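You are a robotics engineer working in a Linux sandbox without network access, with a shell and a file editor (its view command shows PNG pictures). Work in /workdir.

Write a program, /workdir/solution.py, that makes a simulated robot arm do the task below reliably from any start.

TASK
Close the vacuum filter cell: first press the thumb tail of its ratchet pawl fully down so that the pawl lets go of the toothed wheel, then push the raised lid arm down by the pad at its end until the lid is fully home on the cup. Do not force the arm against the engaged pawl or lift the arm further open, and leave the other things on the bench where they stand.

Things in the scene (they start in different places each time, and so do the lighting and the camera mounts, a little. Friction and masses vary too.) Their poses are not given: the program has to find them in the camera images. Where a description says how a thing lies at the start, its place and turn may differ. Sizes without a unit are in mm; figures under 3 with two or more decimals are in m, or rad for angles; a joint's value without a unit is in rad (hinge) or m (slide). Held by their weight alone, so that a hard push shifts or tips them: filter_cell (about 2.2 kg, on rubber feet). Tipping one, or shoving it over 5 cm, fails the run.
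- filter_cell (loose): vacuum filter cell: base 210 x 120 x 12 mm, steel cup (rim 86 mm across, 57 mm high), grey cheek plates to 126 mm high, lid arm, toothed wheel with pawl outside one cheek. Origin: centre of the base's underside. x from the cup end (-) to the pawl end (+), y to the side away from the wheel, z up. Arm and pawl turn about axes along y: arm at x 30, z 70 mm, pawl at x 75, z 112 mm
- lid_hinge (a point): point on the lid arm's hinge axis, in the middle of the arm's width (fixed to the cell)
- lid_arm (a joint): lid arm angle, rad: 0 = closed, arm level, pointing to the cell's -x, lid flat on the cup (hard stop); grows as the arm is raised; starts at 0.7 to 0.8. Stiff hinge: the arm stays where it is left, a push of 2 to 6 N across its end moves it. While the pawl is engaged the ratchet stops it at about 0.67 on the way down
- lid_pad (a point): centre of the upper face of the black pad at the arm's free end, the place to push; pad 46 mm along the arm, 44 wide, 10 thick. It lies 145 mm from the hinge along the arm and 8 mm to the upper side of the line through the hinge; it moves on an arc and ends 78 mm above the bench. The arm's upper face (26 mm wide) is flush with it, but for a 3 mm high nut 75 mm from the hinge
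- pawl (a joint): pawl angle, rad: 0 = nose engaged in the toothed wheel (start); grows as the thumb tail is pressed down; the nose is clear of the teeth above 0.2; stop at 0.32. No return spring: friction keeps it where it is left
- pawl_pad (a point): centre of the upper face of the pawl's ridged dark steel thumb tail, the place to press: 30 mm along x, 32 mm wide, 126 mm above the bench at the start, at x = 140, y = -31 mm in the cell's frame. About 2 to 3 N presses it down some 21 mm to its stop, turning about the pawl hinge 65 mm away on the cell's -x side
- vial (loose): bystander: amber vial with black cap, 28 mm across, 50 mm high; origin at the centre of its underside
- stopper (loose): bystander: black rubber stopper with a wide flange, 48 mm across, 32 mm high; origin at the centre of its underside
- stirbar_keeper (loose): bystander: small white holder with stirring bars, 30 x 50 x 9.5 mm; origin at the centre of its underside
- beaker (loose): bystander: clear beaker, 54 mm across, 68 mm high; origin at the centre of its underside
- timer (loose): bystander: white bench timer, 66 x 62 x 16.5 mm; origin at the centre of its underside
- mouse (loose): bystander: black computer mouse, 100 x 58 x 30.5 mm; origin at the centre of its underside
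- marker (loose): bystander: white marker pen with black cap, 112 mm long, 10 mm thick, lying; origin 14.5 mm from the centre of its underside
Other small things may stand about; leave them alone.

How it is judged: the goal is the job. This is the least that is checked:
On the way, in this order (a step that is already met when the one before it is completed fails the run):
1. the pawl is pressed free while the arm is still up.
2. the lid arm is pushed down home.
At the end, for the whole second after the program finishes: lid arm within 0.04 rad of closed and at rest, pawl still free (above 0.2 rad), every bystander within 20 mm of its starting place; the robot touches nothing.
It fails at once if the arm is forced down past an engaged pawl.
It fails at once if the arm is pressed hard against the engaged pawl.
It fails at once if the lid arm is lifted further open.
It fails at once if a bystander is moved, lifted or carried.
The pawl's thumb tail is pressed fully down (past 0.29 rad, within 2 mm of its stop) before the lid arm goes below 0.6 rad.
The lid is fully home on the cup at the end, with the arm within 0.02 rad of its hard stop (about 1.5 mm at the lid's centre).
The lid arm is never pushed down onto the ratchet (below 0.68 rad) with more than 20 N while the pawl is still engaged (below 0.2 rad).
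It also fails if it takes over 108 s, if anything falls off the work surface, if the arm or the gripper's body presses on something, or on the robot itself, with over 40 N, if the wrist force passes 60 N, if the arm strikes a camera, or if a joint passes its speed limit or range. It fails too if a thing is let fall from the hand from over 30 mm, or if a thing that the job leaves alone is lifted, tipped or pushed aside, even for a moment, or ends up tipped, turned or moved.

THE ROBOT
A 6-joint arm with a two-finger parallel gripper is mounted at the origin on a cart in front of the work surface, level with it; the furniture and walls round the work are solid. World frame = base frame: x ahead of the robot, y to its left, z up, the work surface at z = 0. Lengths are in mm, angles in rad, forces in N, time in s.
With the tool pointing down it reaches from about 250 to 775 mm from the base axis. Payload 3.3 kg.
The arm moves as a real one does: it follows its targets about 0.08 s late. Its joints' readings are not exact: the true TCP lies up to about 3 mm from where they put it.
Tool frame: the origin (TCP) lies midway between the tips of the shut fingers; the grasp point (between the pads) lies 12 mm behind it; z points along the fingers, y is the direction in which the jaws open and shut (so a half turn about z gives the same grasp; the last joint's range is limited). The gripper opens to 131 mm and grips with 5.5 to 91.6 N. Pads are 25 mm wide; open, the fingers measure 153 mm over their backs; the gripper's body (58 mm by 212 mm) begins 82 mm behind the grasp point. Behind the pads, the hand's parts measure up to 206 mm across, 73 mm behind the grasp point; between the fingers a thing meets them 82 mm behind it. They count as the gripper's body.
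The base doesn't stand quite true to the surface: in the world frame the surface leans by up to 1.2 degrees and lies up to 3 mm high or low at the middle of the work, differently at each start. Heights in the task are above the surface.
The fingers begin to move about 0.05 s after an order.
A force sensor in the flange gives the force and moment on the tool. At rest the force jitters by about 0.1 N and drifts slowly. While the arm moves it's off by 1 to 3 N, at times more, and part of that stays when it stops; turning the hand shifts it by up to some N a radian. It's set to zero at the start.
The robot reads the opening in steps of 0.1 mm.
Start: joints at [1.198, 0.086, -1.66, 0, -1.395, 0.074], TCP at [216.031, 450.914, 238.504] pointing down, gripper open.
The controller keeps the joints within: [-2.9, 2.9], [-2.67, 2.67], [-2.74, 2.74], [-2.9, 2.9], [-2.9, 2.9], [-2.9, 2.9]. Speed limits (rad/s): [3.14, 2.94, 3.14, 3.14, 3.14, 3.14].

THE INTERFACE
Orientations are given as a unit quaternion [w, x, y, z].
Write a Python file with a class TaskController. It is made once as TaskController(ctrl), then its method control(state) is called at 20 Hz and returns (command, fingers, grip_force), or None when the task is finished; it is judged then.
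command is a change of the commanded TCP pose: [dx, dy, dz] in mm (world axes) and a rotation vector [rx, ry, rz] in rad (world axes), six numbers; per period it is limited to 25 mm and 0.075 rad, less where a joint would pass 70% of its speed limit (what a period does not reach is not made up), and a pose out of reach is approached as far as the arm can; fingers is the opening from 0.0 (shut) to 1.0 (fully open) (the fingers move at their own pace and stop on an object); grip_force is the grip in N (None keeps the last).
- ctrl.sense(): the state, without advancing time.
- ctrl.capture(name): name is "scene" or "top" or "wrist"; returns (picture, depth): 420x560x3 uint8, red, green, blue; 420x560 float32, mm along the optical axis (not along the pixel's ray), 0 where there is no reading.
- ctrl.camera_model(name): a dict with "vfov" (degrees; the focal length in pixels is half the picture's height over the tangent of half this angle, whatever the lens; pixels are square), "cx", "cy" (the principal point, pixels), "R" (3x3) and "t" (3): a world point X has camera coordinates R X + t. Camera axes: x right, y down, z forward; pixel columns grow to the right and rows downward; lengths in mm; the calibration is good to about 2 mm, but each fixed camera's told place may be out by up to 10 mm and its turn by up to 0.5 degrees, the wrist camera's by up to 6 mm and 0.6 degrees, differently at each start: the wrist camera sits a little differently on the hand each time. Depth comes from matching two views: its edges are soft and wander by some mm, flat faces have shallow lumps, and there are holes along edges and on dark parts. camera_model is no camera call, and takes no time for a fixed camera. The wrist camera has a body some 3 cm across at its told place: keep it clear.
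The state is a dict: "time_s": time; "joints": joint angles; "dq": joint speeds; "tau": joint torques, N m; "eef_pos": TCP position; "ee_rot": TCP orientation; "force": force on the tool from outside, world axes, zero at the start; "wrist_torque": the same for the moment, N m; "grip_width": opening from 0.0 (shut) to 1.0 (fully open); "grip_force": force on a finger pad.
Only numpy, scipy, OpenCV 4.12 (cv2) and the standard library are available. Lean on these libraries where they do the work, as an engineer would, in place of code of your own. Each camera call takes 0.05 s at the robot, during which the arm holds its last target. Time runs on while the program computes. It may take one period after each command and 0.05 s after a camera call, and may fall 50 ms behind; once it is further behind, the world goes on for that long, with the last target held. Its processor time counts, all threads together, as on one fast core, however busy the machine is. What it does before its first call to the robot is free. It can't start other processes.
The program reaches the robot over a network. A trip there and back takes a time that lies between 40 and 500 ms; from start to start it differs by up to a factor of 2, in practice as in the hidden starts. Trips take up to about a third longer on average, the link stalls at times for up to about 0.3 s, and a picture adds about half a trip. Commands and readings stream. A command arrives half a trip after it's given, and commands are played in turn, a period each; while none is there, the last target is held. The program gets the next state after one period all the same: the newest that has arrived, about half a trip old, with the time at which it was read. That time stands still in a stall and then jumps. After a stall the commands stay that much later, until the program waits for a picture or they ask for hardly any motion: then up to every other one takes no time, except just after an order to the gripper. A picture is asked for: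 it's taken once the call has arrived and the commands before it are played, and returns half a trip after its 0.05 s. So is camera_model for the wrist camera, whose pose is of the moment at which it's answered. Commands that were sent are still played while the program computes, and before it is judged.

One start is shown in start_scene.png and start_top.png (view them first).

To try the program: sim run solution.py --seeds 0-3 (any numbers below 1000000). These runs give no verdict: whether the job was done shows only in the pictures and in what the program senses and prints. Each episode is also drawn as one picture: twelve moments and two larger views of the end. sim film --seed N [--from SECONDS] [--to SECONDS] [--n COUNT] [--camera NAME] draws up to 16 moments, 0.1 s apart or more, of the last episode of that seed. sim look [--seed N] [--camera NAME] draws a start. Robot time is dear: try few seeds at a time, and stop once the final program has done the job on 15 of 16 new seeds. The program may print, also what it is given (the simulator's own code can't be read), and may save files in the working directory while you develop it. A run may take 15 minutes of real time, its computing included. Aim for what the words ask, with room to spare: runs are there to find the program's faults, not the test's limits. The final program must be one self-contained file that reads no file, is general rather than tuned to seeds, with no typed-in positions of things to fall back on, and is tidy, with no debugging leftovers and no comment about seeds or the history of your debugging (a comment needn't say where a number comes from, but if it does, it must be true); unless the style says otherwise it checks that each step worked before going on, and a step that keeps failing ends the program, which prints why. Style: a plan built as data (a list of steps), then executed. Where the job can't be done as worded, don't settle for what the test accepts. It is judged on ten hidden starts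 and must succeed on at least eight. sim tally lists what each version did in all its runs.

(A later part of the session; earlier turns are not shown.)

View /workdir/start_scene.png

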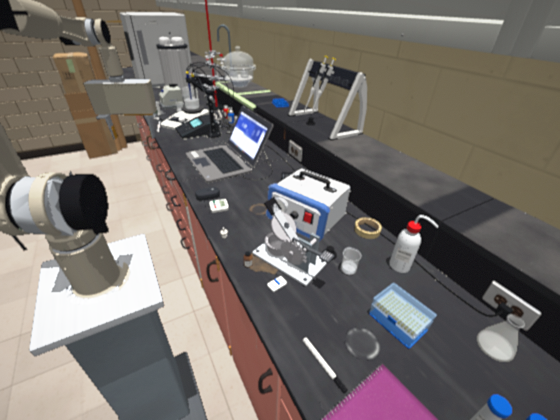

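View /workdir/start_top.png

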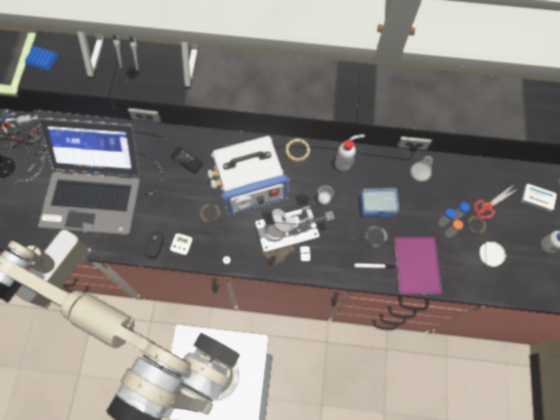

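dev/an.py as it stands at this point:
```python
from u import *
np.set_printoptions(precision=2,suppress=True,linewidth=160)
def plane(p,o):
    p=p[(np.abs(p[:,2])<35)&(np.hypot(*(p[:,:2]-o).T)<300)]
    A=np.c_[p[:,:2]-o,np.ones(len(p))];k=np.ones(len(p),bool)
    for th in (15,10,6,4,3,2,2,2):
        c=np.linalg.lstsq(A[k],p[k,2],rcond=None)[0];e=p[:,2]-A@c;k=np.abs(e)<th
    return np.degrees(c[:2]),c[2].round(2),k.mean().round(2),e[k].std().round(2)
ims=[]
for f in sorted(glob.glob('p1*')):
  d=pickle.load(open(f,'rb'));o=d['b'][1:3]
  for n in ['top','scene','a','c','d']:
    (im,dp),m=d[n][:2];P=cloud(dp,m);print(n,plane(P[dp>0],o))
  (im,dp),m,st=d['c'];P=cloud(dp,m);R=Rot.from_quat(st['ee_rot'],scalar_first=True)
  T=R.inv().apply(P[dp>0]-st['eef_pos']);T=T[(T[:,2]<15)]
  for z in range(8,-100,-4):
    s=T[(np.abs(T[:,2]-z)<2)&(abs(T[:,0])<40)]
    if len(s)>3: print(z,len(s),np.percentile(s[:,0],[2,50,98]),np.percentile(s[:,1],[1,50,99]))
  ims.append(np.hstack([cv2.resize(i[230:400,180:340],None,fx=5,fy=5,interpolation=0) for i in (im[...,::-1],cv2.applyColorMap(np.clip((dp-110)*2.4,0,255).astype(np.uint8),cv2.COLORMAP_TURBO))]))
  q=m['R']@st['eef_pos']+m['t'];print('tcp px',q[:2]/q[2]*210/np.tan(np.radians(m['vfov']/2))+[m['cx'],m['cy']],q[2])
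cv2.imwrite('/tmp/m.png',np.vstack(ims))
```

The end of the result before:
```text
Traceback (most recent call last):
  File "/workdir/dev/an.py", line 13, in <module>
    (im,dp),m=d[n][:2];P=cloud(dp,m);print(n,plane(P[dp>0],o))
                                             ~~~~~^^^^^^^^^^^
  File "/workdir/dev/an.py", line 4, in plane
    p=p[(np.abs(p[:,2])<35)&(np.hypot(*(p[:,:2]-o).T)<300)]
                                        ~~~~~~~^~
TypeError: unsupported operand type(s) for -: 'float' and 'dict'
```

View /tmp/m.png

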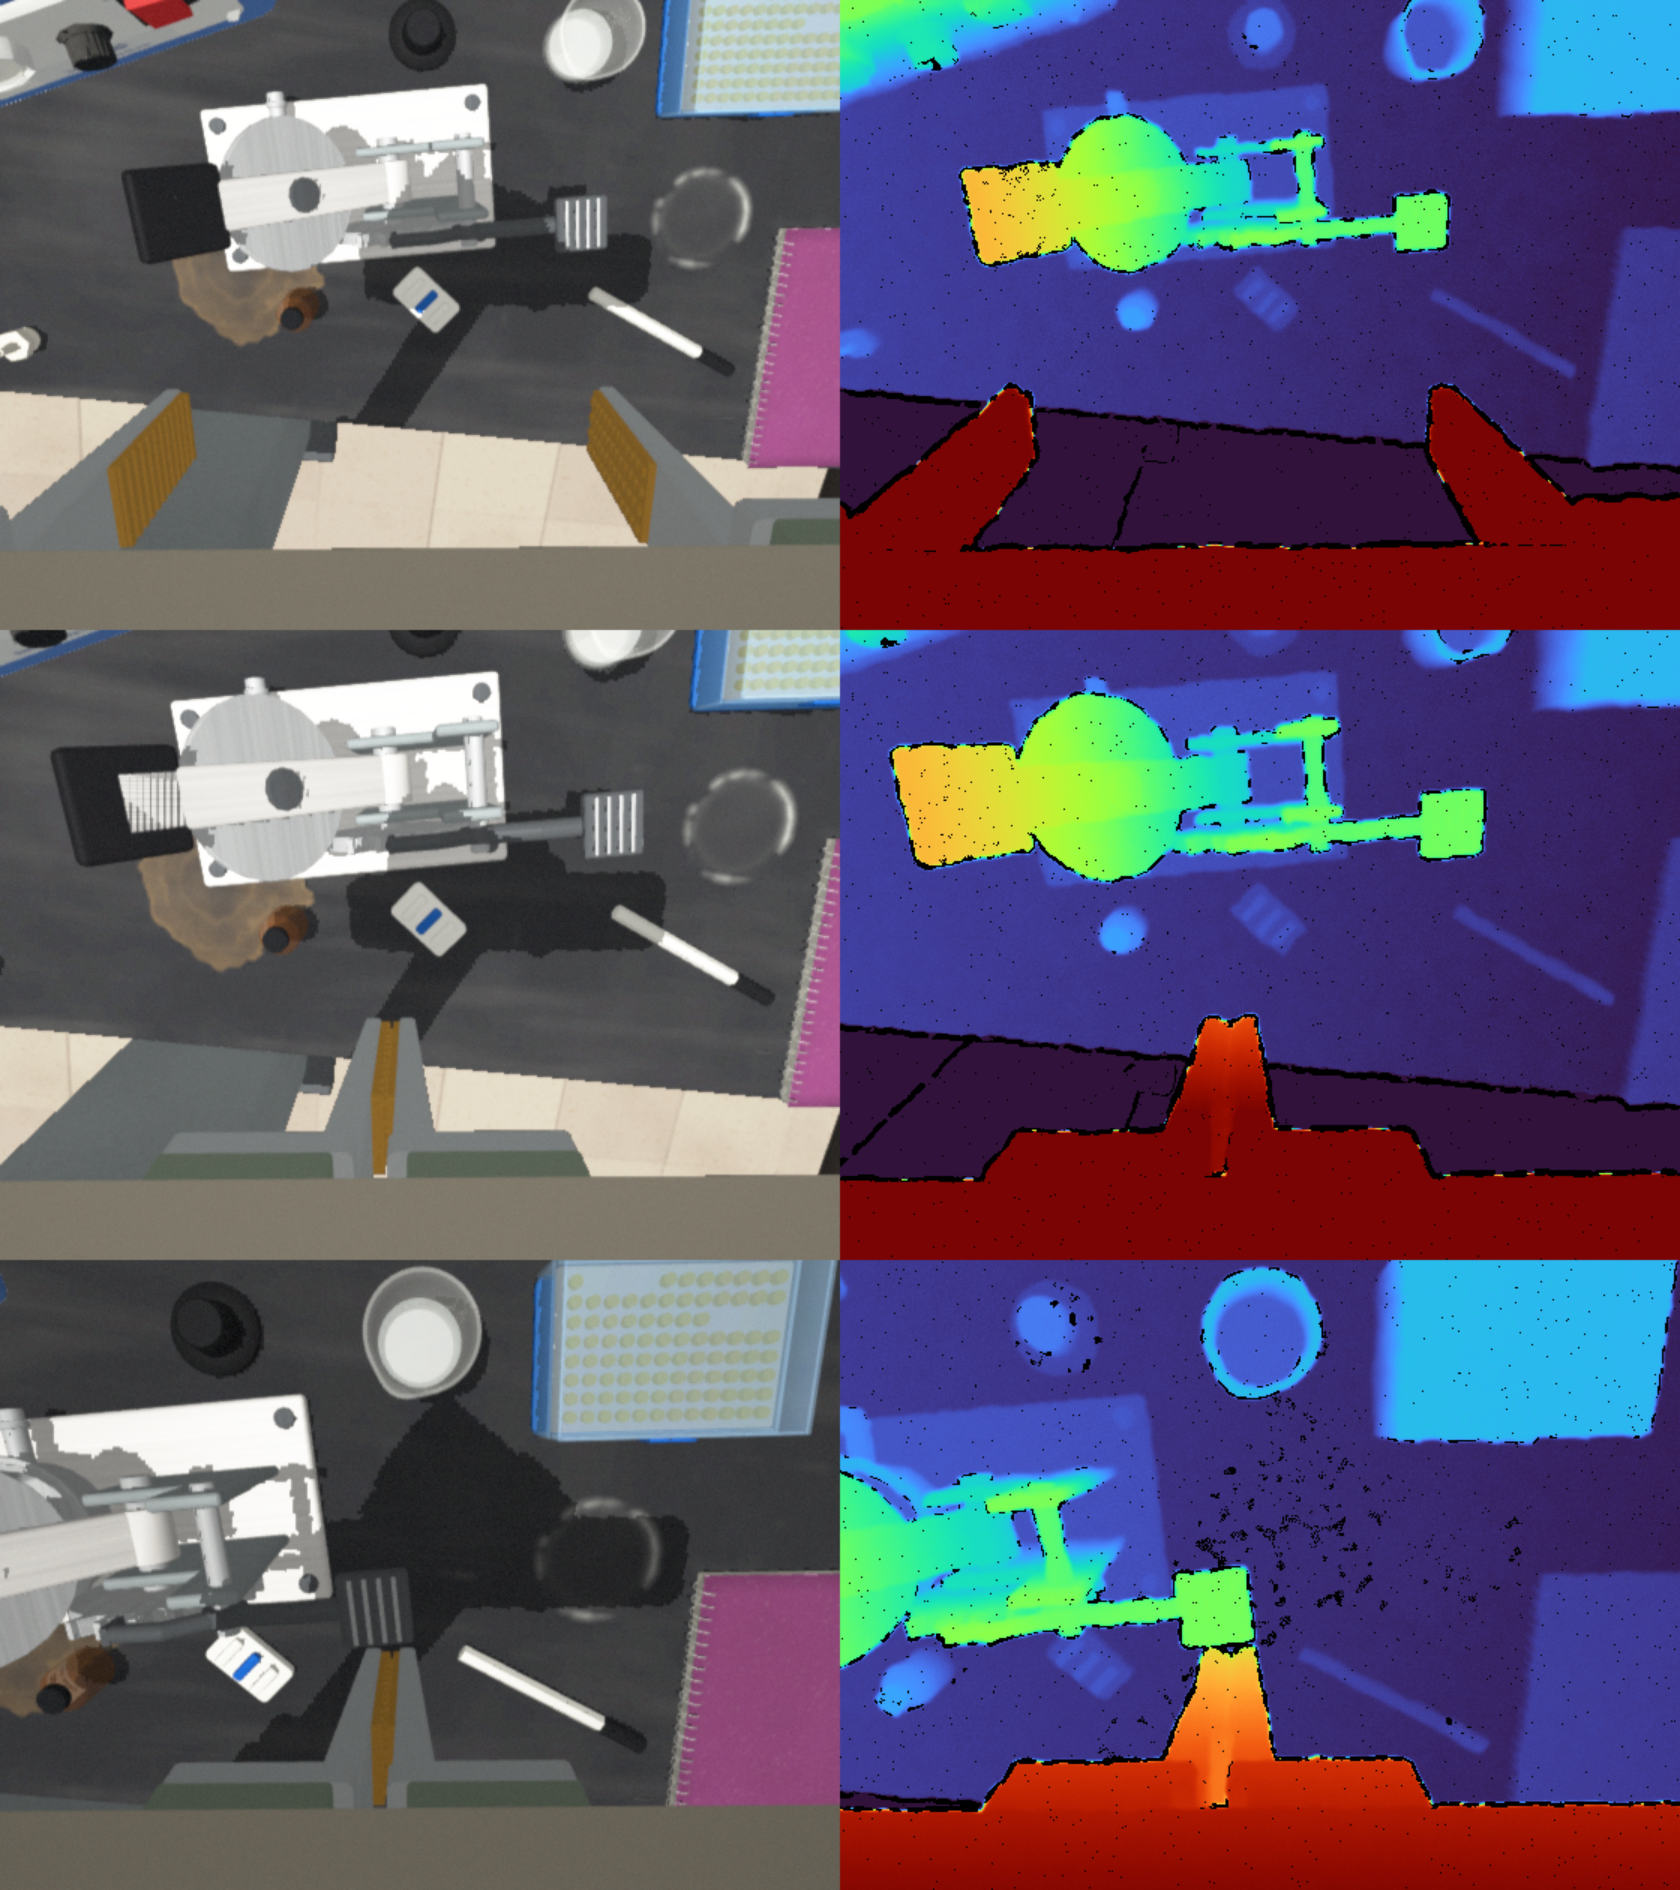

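```bash
cd /workdir/dev; sed -i "s/o=d\['b'\]\[1:3\]/o=d['a'][2]['eef_pos'][:2]+[70,0]/" an.py; python3 an.py
```

View /tmp/m.png

```text
top (array([-0.9 ,  0.43]), np.float64(-5.19), np.float64(0.23), np.float64(1.15))
scene (array([-0.89,  0.23]), np.float64(-2.94), np.float64(0.64), np.float64(1.04))
a (array([-1.12,  0.33]), np.float64(2.03), np.float64(0.8), np.float64(0.84))
c (array([-1.16,  0.34]), np.float64(1.69), np.float64(0.83), np.float64(0.81))
d (array([-1.06,  0.29]), np.float64(3.16), np.float64(0.79), np.float64(0.76))
8 7 [0.3  4.22 5.48] [-13.16  -3.92   4.78]
4 12 [-10.43   5.68   6.76] [-12.11  -5.39   6.28]
0 14 [-31.23   6.34   8.52] [-25.69  -1.29  30.79]
-4 34 [-9.67  8.34  9.93] [-14.98  -3.65   6.72]
-8 74 [-16.09   9.82  10.69] [-37.43  -4.24   5.16]
-12 123 [-8.88  9.68 10.66] [-17.56  -3.17   6.63]
-16 124 [-8.42  9.68 10.53] [-68.56  -2.61   5.84]
-20 153 [-15.29   9.74  10.5 ] [-11.53  -2.05  20.24]
-24 154 [-1.84  9.66 10.48] [-13.54  -2.25   6.95]
-28 170 [-8.25  9.76 10.62] [-14.23  -2.01  34.55]
-32 188 [ 4.77  9.84 10.86] [-11.98  -2.44  11.55]
-36 212 [ 2.76  9.72 10.9 ] [-14.7   -2.21   7.58]
-40 217 [ 6.86  9.92 11.02] [-13.25  -3.17   7.44]
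-44 248 [-4.85 10.03 10.77] [-51.59  -3.17  17.32]
-48 288 [-3.6  10.15 10.98] [-48.23  -2.65  32.8 ]
-52 638 [-3.48  8.41 10.78] [-16.72  -3.55   8.41]
-56 385 [-7.37  9.7  10.8 ] [-46.95  -5.63  28.73]
-60 363 [-5.99  9.89 10.75] [-71.75  -5.83   8.21]
-64 386 [-4.45 10.01 10.92] [-67.54  -5.85  63.13]
-68 208 [-1.78 10.23 11.6 ] [-71.08  -5.91 101.11]
-72 165 [ 0.03 10.19 14.11] [-78.38  -5.91  84.41]
-76 169 [ 3.63 10.78 16.35] [-65.23  -5.82  82.87]
-80 202 [ 6.32 16.29 18.66] [-62.04  -5.71  82.56]
-84 258 [ 9.63 19.36 21.11] [-49.11  -5.97  77.12]
-88 1405 [16.21 21.68 22.49] [-38.44  -5.62  33.53]
-92 2493 [17.48 21.75 22.59] [-38.29  -5.79  33.52]
-96 2321 [18.89 21.79 22.59] [-39.89  -6.58  56.77]
tcp px [254.82 271.86] 201.07652881226335
top (array([-0.12,  0.68]), np.float64(-0.39), np.float64(0.24), np.float64(1.13))
scene (array([-0.37,  0.99]), np.float64(4.53), np.float64(0.66), np.float64(1.04))
a (array([-0.14,  1.38]), np.float64(2.35), np.float64(0.8), np.float64(0.85))
c (array([-0.07,  1.36]), np.float64(2.79), np.float64(0.83), np.float64(0.82))
d (array([-0.09,  1.35]), np.float64(4.61), np.float64(0.76), np.float64(0.77))
8 12 [-34.13   2.62   4.36] [-11.62   7.24  49.59]
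4 9 [-31.28   3.67   5.02] [-8.86  3.97 48.17]
0 19 [-35.61   4.12   7.72] [-11.2    4.75  52.22]
-4 29 [-5.99  7.47  8.66] [-10.96   3.36  10.63]
-8 78 [-18.76   8.74   9.89] [-7.77  5.01 33.74]
-12 127 [-19.69   8.73   9.99] [-7.28  2.44 23.65]
-16 138 [ 4.83  8.6  10.09] [-6.41  2.56 11.62]
-20 162 [-22.79   8.6   10.04] [-15.04   3.71  35.77]
-24 154 [-17.27   8.69  10.07] [-11.01   2.56  16.41]
-28 181 [-9.83  8.76  9.78] [-7.6   2.41 17.5 ]
-32 184 [-14.96   8.85   9.83] [-26.16   3.31  21.61]
-36 210 [-12.71   8.81   9.62] [-26.81   2.8   35.7 ]
-40 233 [-9.48  8.93  9.79] [-11.08   2.9   30.85]
-44 277 [-20.41   8.96   9.85] [ -7.65   3.54 108.08]
-48 318 [-14.83   8.92   9.85] [-10.85   3.76  33.  ]
-52 792 [-12.14   4.48   9.69] [-9.11  2.43 13.77]
-56 376 [-11.26   8.7    9.73] [-42.78   0.55  22.6 ]
-60 339 [-7.98  9.04  9.86] [-38.32   0.34  52.65]
-64 376 [-4.53  9.15 10.02] [-39.57   0.63  37.15]
-68 281 [-2.65  9.17 10.16] [-41.78   0.24  58.39]
-72 120 [-0.72  9.42 12.35] [-47.1    0.37  97.54]
-76 130 [ 1.85 11.24 14.76] [-38.02   0.11  94.17]
-80 129 [ 3.85 14.05 17.39] [-66.56   0.09  66.49]
-84 231 [ 7.42 18.06 19.77] [-53.87   0.29  82.69]
-88 1156 [11.76 20.65 21.48] [-34.51   8.59  78.  ]
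-92 2549 [15.84 20.76 21.62] [-33.04   0.34  41.12]
-96 2407 [17.31 20.86 21.76] [-33.61   1.37  40.48]
tcp px [254.83 271.86] 201.07612031687847
```

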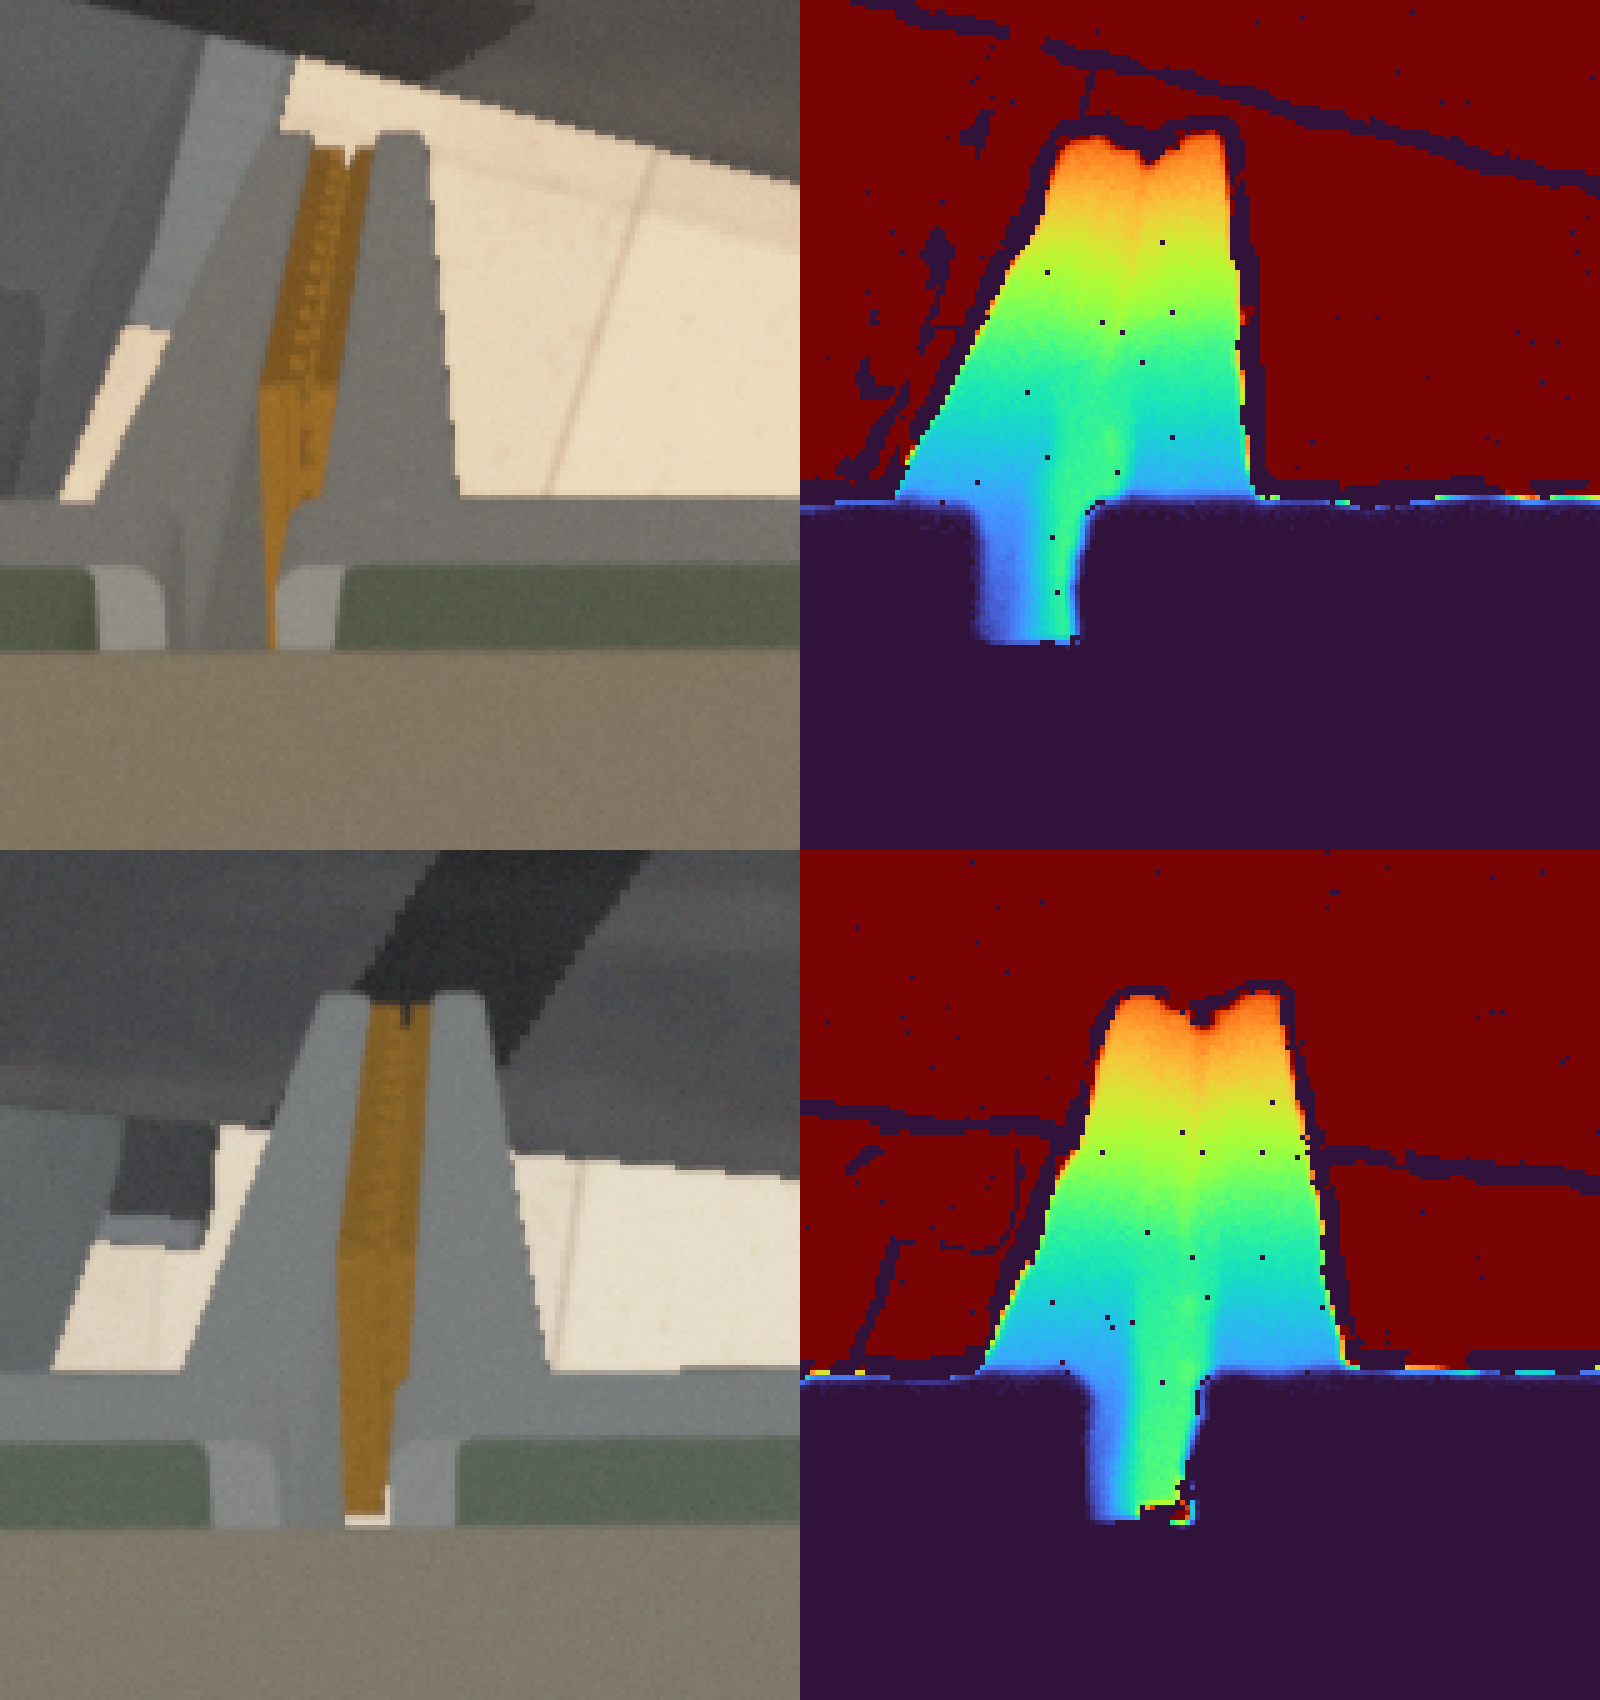

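```bash
cd /workdir; cat > solution.py <<'E'
"""Close the vacuum filter cell: press the ratchet pawl free, then push the lid arm home.

The fixed cameras give the cell's rough place, the wrist camera its exact pose and
both joint angles. Each pad is pushed along its arc with the shut fingertips until
the force shows the hard stop, and the result is then measured in a new picture.
Lengths are in mm, angles in rad, forces in N, times in s.
"""
from dataclasses import dataclass

import cv2
import numpy as np
from scipy import ndimage
from scipy.optimize import least_squares
from scipy.spatial.transform import Rotation


class StepFailed(Exception):
    """A step did not do what it should; the message says why."""


# ------------------------------------------------------------------ geometry

@dataclass(frozen=True)
class Frame:
    """A rigid frame, given in world coordinates."""
    rotation: Rotation
    origin: np.ndarray

    def to_world(self, points):
        return self.rotation.apply(points) + self.origin

    def to_local(self, points):
        return self.rotation.apply(points - self.origin, inverse=True)

    def moved(self, shift, yaw):
        """This frame shifted in its own x-y plane and turned about its own z."""
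        return Frame(self.rotation * Rotation.from_euler("z", yaw), self.to_world([*shift, 0.0]))


@dataclass(frozen=True)
class Lever:
    """A hinged part of the cell with a pad to push, in the cell's frame.

    Its own coordinates are: along the lever from the hinge, across it (the
    cell's y), and up from it.
    """
    name: str
    hinge: tuple        # x, z
    side: int           # the lever points to this side of the cell's x
    sense: int          # +1 if a growing angle raises the pad
    pad: tuple          # centre of the pad's upper face, lever coordinates
    pad_size: tuple     # along, across
    travel: tuple       # the angles at which the pad is looked for
    stop: float         # angle of the hard stop
    stop_force: float   # a push this hard means that the stop is reached
    tolerance: float    # a measured angle this near the stop counts as home

    def axes(self, angle):
        c, s = np.cos(angle), self.sense * np.sin(angle)
        return np.array([[self.side * c, 0, s], [0, 1, 0], [-self.side * s, 0, c]])

    def to_cell(self, points, angle):
        return np.asarray(points) @ self.axes(angle) + [self.hinge[0], 0, self.hinge[1]]

    def from_cell(self, points, angle):
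        return (points - [self.hinge[0], 0, self.hinge[1]]) @ self.axes(angle).T


PAWL = Lever("pawl", hinge=(75, 112), side=1, sense=-1, pad=(65, -31, 14), pad_size=(30, 32),
             travel=(-0.12, 0.44), stop=0.32, stop_force=9.0, tolerance=0.025)
LID = Lever("lid arm", hinge=(30, 70), side=-1, sense=1, pad=(145, 0, 8), pad_size=(46, 44),
            travel=(-0.08, 0.95), stop=0.0, stop_force=13.0, tolerance=0.015)
LID_START = 0.75            # middle of the lid arm's starting range
BASE_HEIGHT = 12.0

PERIOD = 0.05
TIME_LIMIT = 100.0          # leaves time to lift the hand clear
REACH = 800.0
TRAVEL_HEIGHT = 235.0       # the fingertips pass over the raised lid arm at this height
VIEW_POINT = (10, 0, 270)   # cell frame: the fingertips' height, and the spot under the camera
CAMERA_OFFSET = 80.0        # the wrist camera sits about this far along the tool's x
TIP_HALF_THICKNESS = 8.0    # shut fingertips, along the tool's y
GRIP_FORCE = 40.0

MOVE_SPEED, TURN_SPEED = 200.0, 0.6     # mean speeds of free moves
BUMP_FORCE = 20.0           # a change of force that ends a free move
STAND_OFF = 14.0            # a push starts this far before the pad
CREEP_ZONE = 7.0            # the stop is expected within this of its predicted place
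PUSH_SPEED, CREEP_SPEED = 20.0, 2.0
PUSH_LEAD, CREEP_LEAD = 10.0, 2.5       # how far the target may be ahead of the last reading


# ---------------------------------------------------------------- perception

def point_cloud(depth, model):
    """World points of a depth picture, without holes and blurred depth edges."""
    rows, cols = np.indices(depth.shape)
    focal = depth.shape[0] / 2 / np.tan(np.radians(model["vfov"]) / 2)
    filled = cv2.medianBlur(depth, 3)
    jump = cv2.morphologyEx(filled, cv2.MORPH_GRADIENT, np.ones((3, 3), np.uint8))
    good = (depth > 0) & (jump < 0.04 * depth)
    rays = np.column_stack([(cols[good] - model["cx"]) / focal,
                            (rows[good] - model["cy"]) / focal, np.ones(good.sum())])
    return (rays * depth[good, None] - model["t"]) @ np.asarray(model["R"])


def fit_bench(points):
    """Coefficients (a, b, c) of the bench plane z = a x + b y + c."""
    low = points[(np.abs(points[:, 2]) < 30) & (np.hypot(*points[:, :2].T) < REACH)]
    if len(low) < 1000:
        raise StepFailed("the bench is not in view")
    low = low[::len(low) // 4000 + 1]
    design = np.column_stack([low[:, :2], np.ones(len(low))])
    plane = np.array([0.0, 0.0, np.median(low[:, 2])])
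    for scale in (4.0, 1.0):
        plane = least_squares(lambda p: design @ p - low[:, 2], plane, jac=lambda p: design,
                              loss="cauchy", f_scale=scale, x_scale="jac").x
    return plane


def height_map(clouds, cell_size):
    """Heights above the bench on a square grid centred on the robot; NaN where unseen."""
    count = int(2 * (REACH + 200) / cell_size)
    heights = np.full((count, count), -np.inf)
    for points in clouds:
        plane = fit_bench(points)
        z = points[:, 2] - points[:, :2] @ plane[:2] - plane[2]
        index = np.floor(points[:, :2] / cell_size + count / 2).astype(int)
        keep = (z > -30) & (z < 260) & ((index >= 0) & (index < count)).all(axis=1)
        np.maximum.at(heights, tuple(index[keep].T), z[keep])
    gap, nearest = ndimage.distance_transform_edt(np.isinf(heights), return_indices=True)
    return np.where(gap <= 1.5, heights[tuple(nearest)], np.nan)


def cell_template():
    """Points of the open cell as seen from above, and weights that give each part an equal say."""
    pawl_pad = PAWL.to_cell(PAWL.pad, 0.0)
    parts = [
        [LID.to_cell((s, y, LID.pad[2]), LID_START) for s in range(60, 161, 16) for y in (-8, 8)],
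        [pawl_pad + (x, y, 0) for x in (-8, 0, 8) for y in (-8, 0, 8)],
        [(x, y, BASE_HEIGHT) for x in range(-95, 96, 19) for y in (-54, 54)],
        [(-120, y, 0) for y in (-30, 0, 30)]
        + [pawl_pad * (1, 1, 0) + (x, y, 0) for x, y in ((0, 40), (0, -40), (35, 0), (35, 30), (35, -30))],
    ]
    weights = np.concatenate([np.full(len(part), 1 / len(part) / len(parts)) for part in parts])
    return np.vstack(parts), weights


def search_cell(clouds, cell_size=4.0):
    """Rough frame of the cell: try every turn at every spot as high as the raised lid pad."""
    heights = height_map(clouds, cell_size)
    count = len(heights)
    template, weights = cell_template()
    pad = LID.to_cell(LID.pad, LID_START)
    spots = (np.argwhere(np.abs(heights - pad[2]) < 12) + 0.5 - count / 2) * cell_size
    spots = spots[np.hypot(*spots.T) < REACH]
    if len(spots) == 0:
        raise StepFailed("nothing on the bench is as high as the raised lid arm")
    best_score, best = 0.0, None
    for yaw in np.radians(np.arange(0, 360, 2)):
        turn = Rotation.from_euler("z", yaw)
        places = spots[:, None] + turn.apply(template - pad)[:, :2]
        index = np.clip((places / cell_size + count / 2).astype(int), 0, count - 1)
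        error = heights[index[..., 0], index[..., 1]] - template[:, 2]
        scores = np.nan_to_num(np.clip(1 - (error / 20) ** 2, 0, 1), nan=0.3) @ weights
        if scores.max() > best_score:
            best_score = scores.max()
            best = Frame(turn, np.append(spots[scores.argmax()] - turn.apply(pad)[:2], 0.0))
    if best_score < 0.65:
        raise StepFailed(f"nothing on the bench looks like the open cell (best match {best_score:.2f})")
    return best


def measure_lever(points, lever, margin):
    """The lever's angle and its pad's centre, from points in the cell's frame.

    The pad may lie up to `margin` from where that frame puts it.
    """
    local = lever.from_cell(points, 0.0)
    radius = np.hypot(local[:, 0], local[:, 2])
    near = ((np.abs(radius - np.hypot(*lever.pad[::2])) < lever.pad_size[0] / 2 + margin)
            & (np.abs(local[:, 1] - lever.pad[1]) < lever.pad_size[1] / 2 + margin))
    angles = lever.sense * (np.arctan2(local[near, 2], local[near, 0])
                            - np.arcsin(lever.pad[2] / radius[near]))
    counts, edges = np.histogram(angles, bins=40, range=lever.travel)
    angle = edges[ndimage.uniform_filter1d(counts.astype(float), 3).argmax():][:2].mean()

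    # Draw what lies in the pad's plane at 1 mm a pixel, and rub out all that is narrower than the pad.
    half = int(max(lever.pad_size) / 2 + margin) + 10
    face = lever.from_cell(points[near], angle) - lever.pad
    pixels = np.floor(face[:, :2] + half).astype(int)
    flat = (np.abs(face[:, 2]) < 5) & ((pixels >= 0) & (pixels < 2 * half)).all(axis=1)
    mask = np.zeros((2 * half, 2 * half), np.uint8)
    mask[tuple(pixels[flat].T)] = 1
    mask = cv2.morphologyEx(mask, cv2.MORPH_CLOSE, np.ones((7, 7), np.uint8))
    width = int(0.68 * lever.pad_size[1]) | 1
    mask = cv2.morphologyEx(mask, cv2.MORPH_OPEN, cv2.getStructuringElement(cv2.MORPH_ELLIPSE, (width, width)))
    if not 0.5 < mask.sum() / np.prod(lever.pad_size) < 1.5:
        raise StepFailed(f"the {lever.name}'s pad is not seen")
    on_pad = mask[tuple(pixels[flat].T)] > 0
    centre = np.append(np.argwhere(mask).mean(axis=0) + 0.5 - half, np.median(face[flat][on_pad, 2]))
    return float(np.median(angles[flat][on_pad])), lever.to_cell(centre + lever.pad, angle)


def fit_cell(points, guess):
    """Exact frame of the cell and the angles of its levers, from a wrist picture."""
    plane = fit_bench(points)
    normal = np.array([-plane[0], -plane[1], 1.0])
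    rotation, _ = Rotation.align_vectors([normal, guess.rotation.apply([1, 0, 0])],
                                         [[0, 0, 1], [1, 0, 0]], weights=[np.inf, 1])
    cell = Frame(rotation, np.append(guess.origin[:2], guess.origin[:2] @ plane[:2] + plane[2]))
    points = points[cell.to_local(points)[:, 2] > 60]
    for margin in (25, 10, 6):
        local = cell.to_local(points)
        found = {lever: measure_lever(local, lever, margin) for lever in (PAWL, LID)}
        seen = np.array([centre[:2] for _, centre in found.values()])
        model = np.array([lever.to_cell(lever.pad, angle)[:2] for lever, (angle, _) in found.items()])
        seen_span, model_span = complex(*(seen[0] - seen[1])), complex(*(model[0] - model[1]))
        yaw = np.angle(seen_span / model_span)
        turned = Rotation.from_euler("z", yaw).apply([*model.mean(axis=0), 0])[:2]
        cell = cell.moved(seen.mean(axis=0) - turned, yaw)
    misfit = abs(seen_span) - abs(model_span)
    if abs(misfit) > 8:
        raise StepFailed(f"the distance between the two pads is {misfit:.0f} mm out")
    return cell, {lever: angle for lever, (angle, _) in found.items()}


def camera_side_error(points, tool):
    """How far along the tool's y the wrist camera sees the shut fingers from their true place."""
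    local = tool.to_local(points)
    fingers = local[(np.abs(local - (10, 0, -25)) < (12, 25, 15)).all(axis=1)]
    if len(fingers) < 100:
        raise StepFailed("the wrist camera does not see the fingers")
    return np.percentile(fingers[:, 1], (5, 95)).mean()


# ---------------------------------------------------------------------- plan

@dataclass(frozen=True)
class Step:
    """Actions are (name of a TaskController method, arguments...); any may raise StepFailed."""
    name: str
    actions: list
    tries: int = 3


def build_plan():
    def push_home(lever):
        return [("approach", lever), ("push", lever), ("lift",),
                ("go_to_view",), ("survey",), ("check_home", lever)]

    return [
        Step("find the cell", [("search",)]),
        Step("measure the cell", [("lift",), ("go_to_view",), ("survey",), ("check_start",)]),
        Step("press the pawl free", push_home(PAWL)),
        Step("push the lid arm home", [("check_home", PAWL), *push_home(LID), ("check_home", PAWL)]),
    ]


class TaskController:
    """Executes the plan. Actions that move the arm are generators of commands, one a period."""

    def __init__(self, ctrl):
        self.ctrl = ctrl
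        self.state = None
        self.target = None          # commanded pose of the tool
        self.cell = None
        self.angles = {}            # lever: its last measured angle
        self.pawl_zero = 0.0        # what the camera reads for the untouched pawl
        self.commands = self.execute(build_plan())

    def control(self, state):
        self.state = state
        command = next(self.commands, None)
        return None if command is None else (command, 0.0, GRIP_FORCE)

    def execute(self, plan):
        self.target = self.tool()
        for step in plan:
            for attempt in range(1, step.tries + 1):
                try:
                    for name, *arguments in step.actions:
                        if self.state["time_s"] > TIME_LIMIT:
                            raise StepFailed("the time is up")
                        yield from getattr(self, name)(*arguments) or ()
                    break
                except StepFailed as reason:
                    print(f"{step.name}: try {attempt} of {step.tries} failed: {reason}")
                    yield from self.back_off()
            else:
                print(f"Giving up: could not {step.name}.")
                return
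        print(f"Done: pawl at {self.angles[PAWL]:.3f} rad, lid arm at {self.angles[LID]:.3f} rad.")

    # Looking

    def look(self, camera):
        _, depth = self.ctrl.capture(camera)
        return point_cloud(depth, self.ctrl.camera_model(camera))

    def search(self):
        self.cell = search_cell([self.look("scene"), self.look("top")])

    def survey(self):
        points, tool = self.look("wrist"), self.tool()
        points -= tool.rotation.apply([0, camera_side_error(points, tool), 0])
        self.cell, self.angles = fit_cell(points, self.cell)
        self.angles[PAWL] -= self.pawl_zero

    def check_start(self):
        pawl, lid = self.angles[PAWL], self.angles[LID]
        if abs(pawl) > 0.08 or abs(lid - LID_START) > 0.1:
            raise StepFailed(f"pawl at {pawl:.2f} rad and lid arm at {lid:.2f} rad is not a start")
        self.pawl_zero, self.angles[PAWL] = pawl, 0.0

    def check_home(self, lever):
        short = lever.sense * (self.angles[lever] - lever.stop)
        if short > lever.tolerance:
            raise StepFailed(f"the {lever.name} is {short:.3f} rad short of its stop")

    # Moving

    def tool(self):
        return Frame(Rotation.from_quat(self.state["ee_rot"], scalar_first=True),
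                     np.array(self.state["eef_pos"]))

    def work_rotation(self):
        """Fingers down, the long gripper body along the cell, the camera away from the robot."""
        side = 1 if self.cell.rotation.apply([0, 1, 0]) @ self.cell.origin > 0 else -1
        return self.cell.rotation * Rotation.from_matrix([[0, side, 0], [side, 0, 0], [0, 0, -1]])

    def command(self, position, rotation):
        change = np.concatenate([position - self.target.origin,
                                 (rotation * self.target.rotation.inv()).as_rotvec()])
        self.target = Frame(rotation, position)
        return change

    def hold(self, seconds):
        for _ in range(round(seconds / PERIOD)):
            yield np.zeros(6)

    def move(self, position, rotation, guarded=True):
        """Move in a straight line, easing in and out, and wait until the arm has got there."""
        start, start_force = self.target, np.array(self.state["force"])
        shift, turn = position - start.origin, (rotation * start.rotation.inv()).as_rotvec()
        seconds = 0.4 + max(np.linalg.norm(shift) / MOVE_SPEED, np.linalg.norm(turn) / TURN_SPEED)
        for phase in np.linspace(0, np.pi, int(seconds / PERIOD) + 1)[1:]:
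            if guarded and np.linalg.norm(self.state["force"] - start_force) > BUMP_FORCE:
                raise StepFailed("the hand ran into something")
            share = (1 - np.cos(phase)) / 2
            yield self.command(start.origin + share * shift, Rotation.from_rotvec(share * turn) * start.rotation)
        for _ in range(round(3.0 / PERIOD)):
            if (np.linalg.norm(self.state["eef_pos"] - position) < 2.0
                    and np.abs(self.state["dq"]).max() < 0.015):
                return
            yield np.zeros(6)
        self.target = self.tool()
        raise StepFailed("the arm did not reach its target")

    def lift(self):
        position = self.target.origin.copy()
        if position[2] < TRAVEL_HEIGHT:
            position[2] = TRAVEL_HEIGHT
            yield from self.move(position, self.target.rotation, guarded=False)

    def back_off(self):
        try:
            yield from self.lift()
        except StepFailed as reason:
            print(f"could not lift the hand clear: {reason}")

    def go_to_view(self):
        rotation = self.work_rotation()
        yield from self.move(self.cell.to_world(VIEW_POINT) - rotation.apply([CAMERA_OFFSET, 0, 0]), rotation)

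    def push_path(self, lever):
        """TCP points on the lever's arc, from before the pad to past the stop, and the way left to the stop."""
        radius = np.hypot(*lever.pad[::2])
        to_stop = lever.sense * (self.angles[lever] - lever.stop) * radius
        remaining = np.linspace(to_stop + STAND_OFF, -CREEP_ZONE - CREEP_LEAD, 1500)
        # A sloping pad meets the fingertips' uphill edge: on the cell's -x side for both levers.
        edge = np.array([TIP_HALF_THICKNESS / 2, 0, 0])
        path = [lever.to_cell(lever.pad, lever.stop + lever.sense * way / radius) + edge for way in remaining]
        return self.cell.to_world(path), remaining

    def approach(self, lever):
        start, rotation = self.push_path(lever)[0][0], self.work_rotation()
        yield from self.move(np.append(start[:2], TRAVEL_HEIGHT), rotation)
        yield from self.move(start, rotation)

    def push(self, lever):
        """Follow the lever's arc until the force shows the hard stop.

        Readings come late, so the target is never let run far ahead of the last
        one. That bounds the force however slow the link is.
        """
        path, remaining = self.push_path(lever)
        yield from self.hold(0.3)
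        rest_force = np.array(self.state["force"])
        sag = self.state["eef_pos"] - self.target.origin
        way, deadline = remaining[0], min(self.state["time_s"] + 35.0, TIME_LIMIT)
        while self.state["time_s"] < deadline:
            seen = remaining[np.linalg.norm(path + sag - self.state["eef_pos"], axis=1).argmin()]
            force = np.linalg.norm(self.state["force"] - rest_force)
            if force > lever.stop_force:
                if seen > 2 * CREEP_ZONE:
                    raise StepFailed(f"the {lever.name} resists with {force:.0f} N, {seen:.0f} mm before its stop")
                return
            if seen < -CREEP_ZONE:
                raise StepFailed(f"the {lever.name}'s stop was not felt")
            lead = np.clip(CREEP_LEAD + seen - CREEP_ZONE, CREEP_LEAD, PUSH_LEAD)
            speed = np.clip(3.0 * (way - CREEP_ZONE), CREEP_SPEED, PUSH_SPEED)
            way = max(way - speed * PERIOD, min(way, seen - lead))
            position = np.array([np.interp(-way, -remaining, axis) for axis in path.T])
            yield self.command(position, self.target.rotation)
        raise StepFailed(f"pushing the {lever.name} took too long")
E
cat > dev/off.py <<'E'
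import sys; sys.path.insert(0,'/workdir')
from solution import *
import pickle,glob,time
np.set_printoptions(precision=2,suppress=True,linewidth=160)
for f in sorted(glob.glob('/workdir/dev/p1*')):
    d=pickle.load(open(f,'rb')); t=time.time()
    g=search_cell([point_cloud(d[n][0][1],d[n][1]) for n in ('scene','top')])
    print('coarse',g.origin,g.rotation.as_euler('zyx',degrees=True),time.time()-t)
    for n in 'bc':
        t=time.time()
        p=point_cloud(d[n][0][1],d[n][1]);st=d[n][2]
        e=camera_side_error(p,Frame(Rotation.from_quat(st['ee_rot'],scalar_first=True),st['eef_pos']))
        c,a=fit_cell(p,g)
        print(n,e,c.origin,c.rotation.as_euler('zyx',degrees=True),list(a.values()),time.time()-t)
        for L in a: an,ce=measure_lever(c.to_local(p),L,6);print('   ',L.from_cell(ce,an))
    rng=np.random.default_rng(0);bad=0
    for i in range(40):
        s=rng.uniform(-12,12,2);y=rng.uniform(-.1,.1)
        try:
            c2,a2=fit_cell(p,c.moved(s,y)); 
            if np.linalg.norm(c2.origin-c.origin)>1: print('off',s,y,c2.origin-c.origin)
        except StepFailed as e: print(s,y,e)
E
python3 dev/off.py
```

```text
coarse [ 489.47 -141.91    0.  ] [-74.   0.  -0.] 0.10296416282653809
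b -2.3917514136053084 [ 482.99 -144.19    2.71] [-75.69   1.14   0.33] [-0.012241216164361982, 0.7056084224221331] 0.030997276306152344
    [ 63.51 -30.91  14.  ]
    [143.41  -0.21   7.99]
c -2.135924183551632 [ 482.71 -144.79    2.33] [-75.74   1.15   0.34] [-0.013265149877927873, 0.7061687926992654] 0.027744293212890625
    [ 63.8 -31.   14. ]
    [143.79  -0.21   8.  ]
coarse [ 546.27 -243.57    0.  ] [-80.   0.  -0.] 0.08408904075622559
b 3.2503146481458782 [ 543.43 -236.78    3.5 ] [-78.73   0.11   1.38] [-0.015857722827479534, 0.768471810968694] 0.028817415237426758
    [ 63.13 -31.36  14.  ]
    [143.94  -0.14   8.03]
c 3.2516409813497718 [ 544.02 -237.24    3.88] [-79.21   0.05   1.37] [-0.01605801281631586, 0.7710049741220788] 0.02848958969116211
    [ 63.62 -30.88  14.  ]
    [143.42  -0.54   8.01]
```

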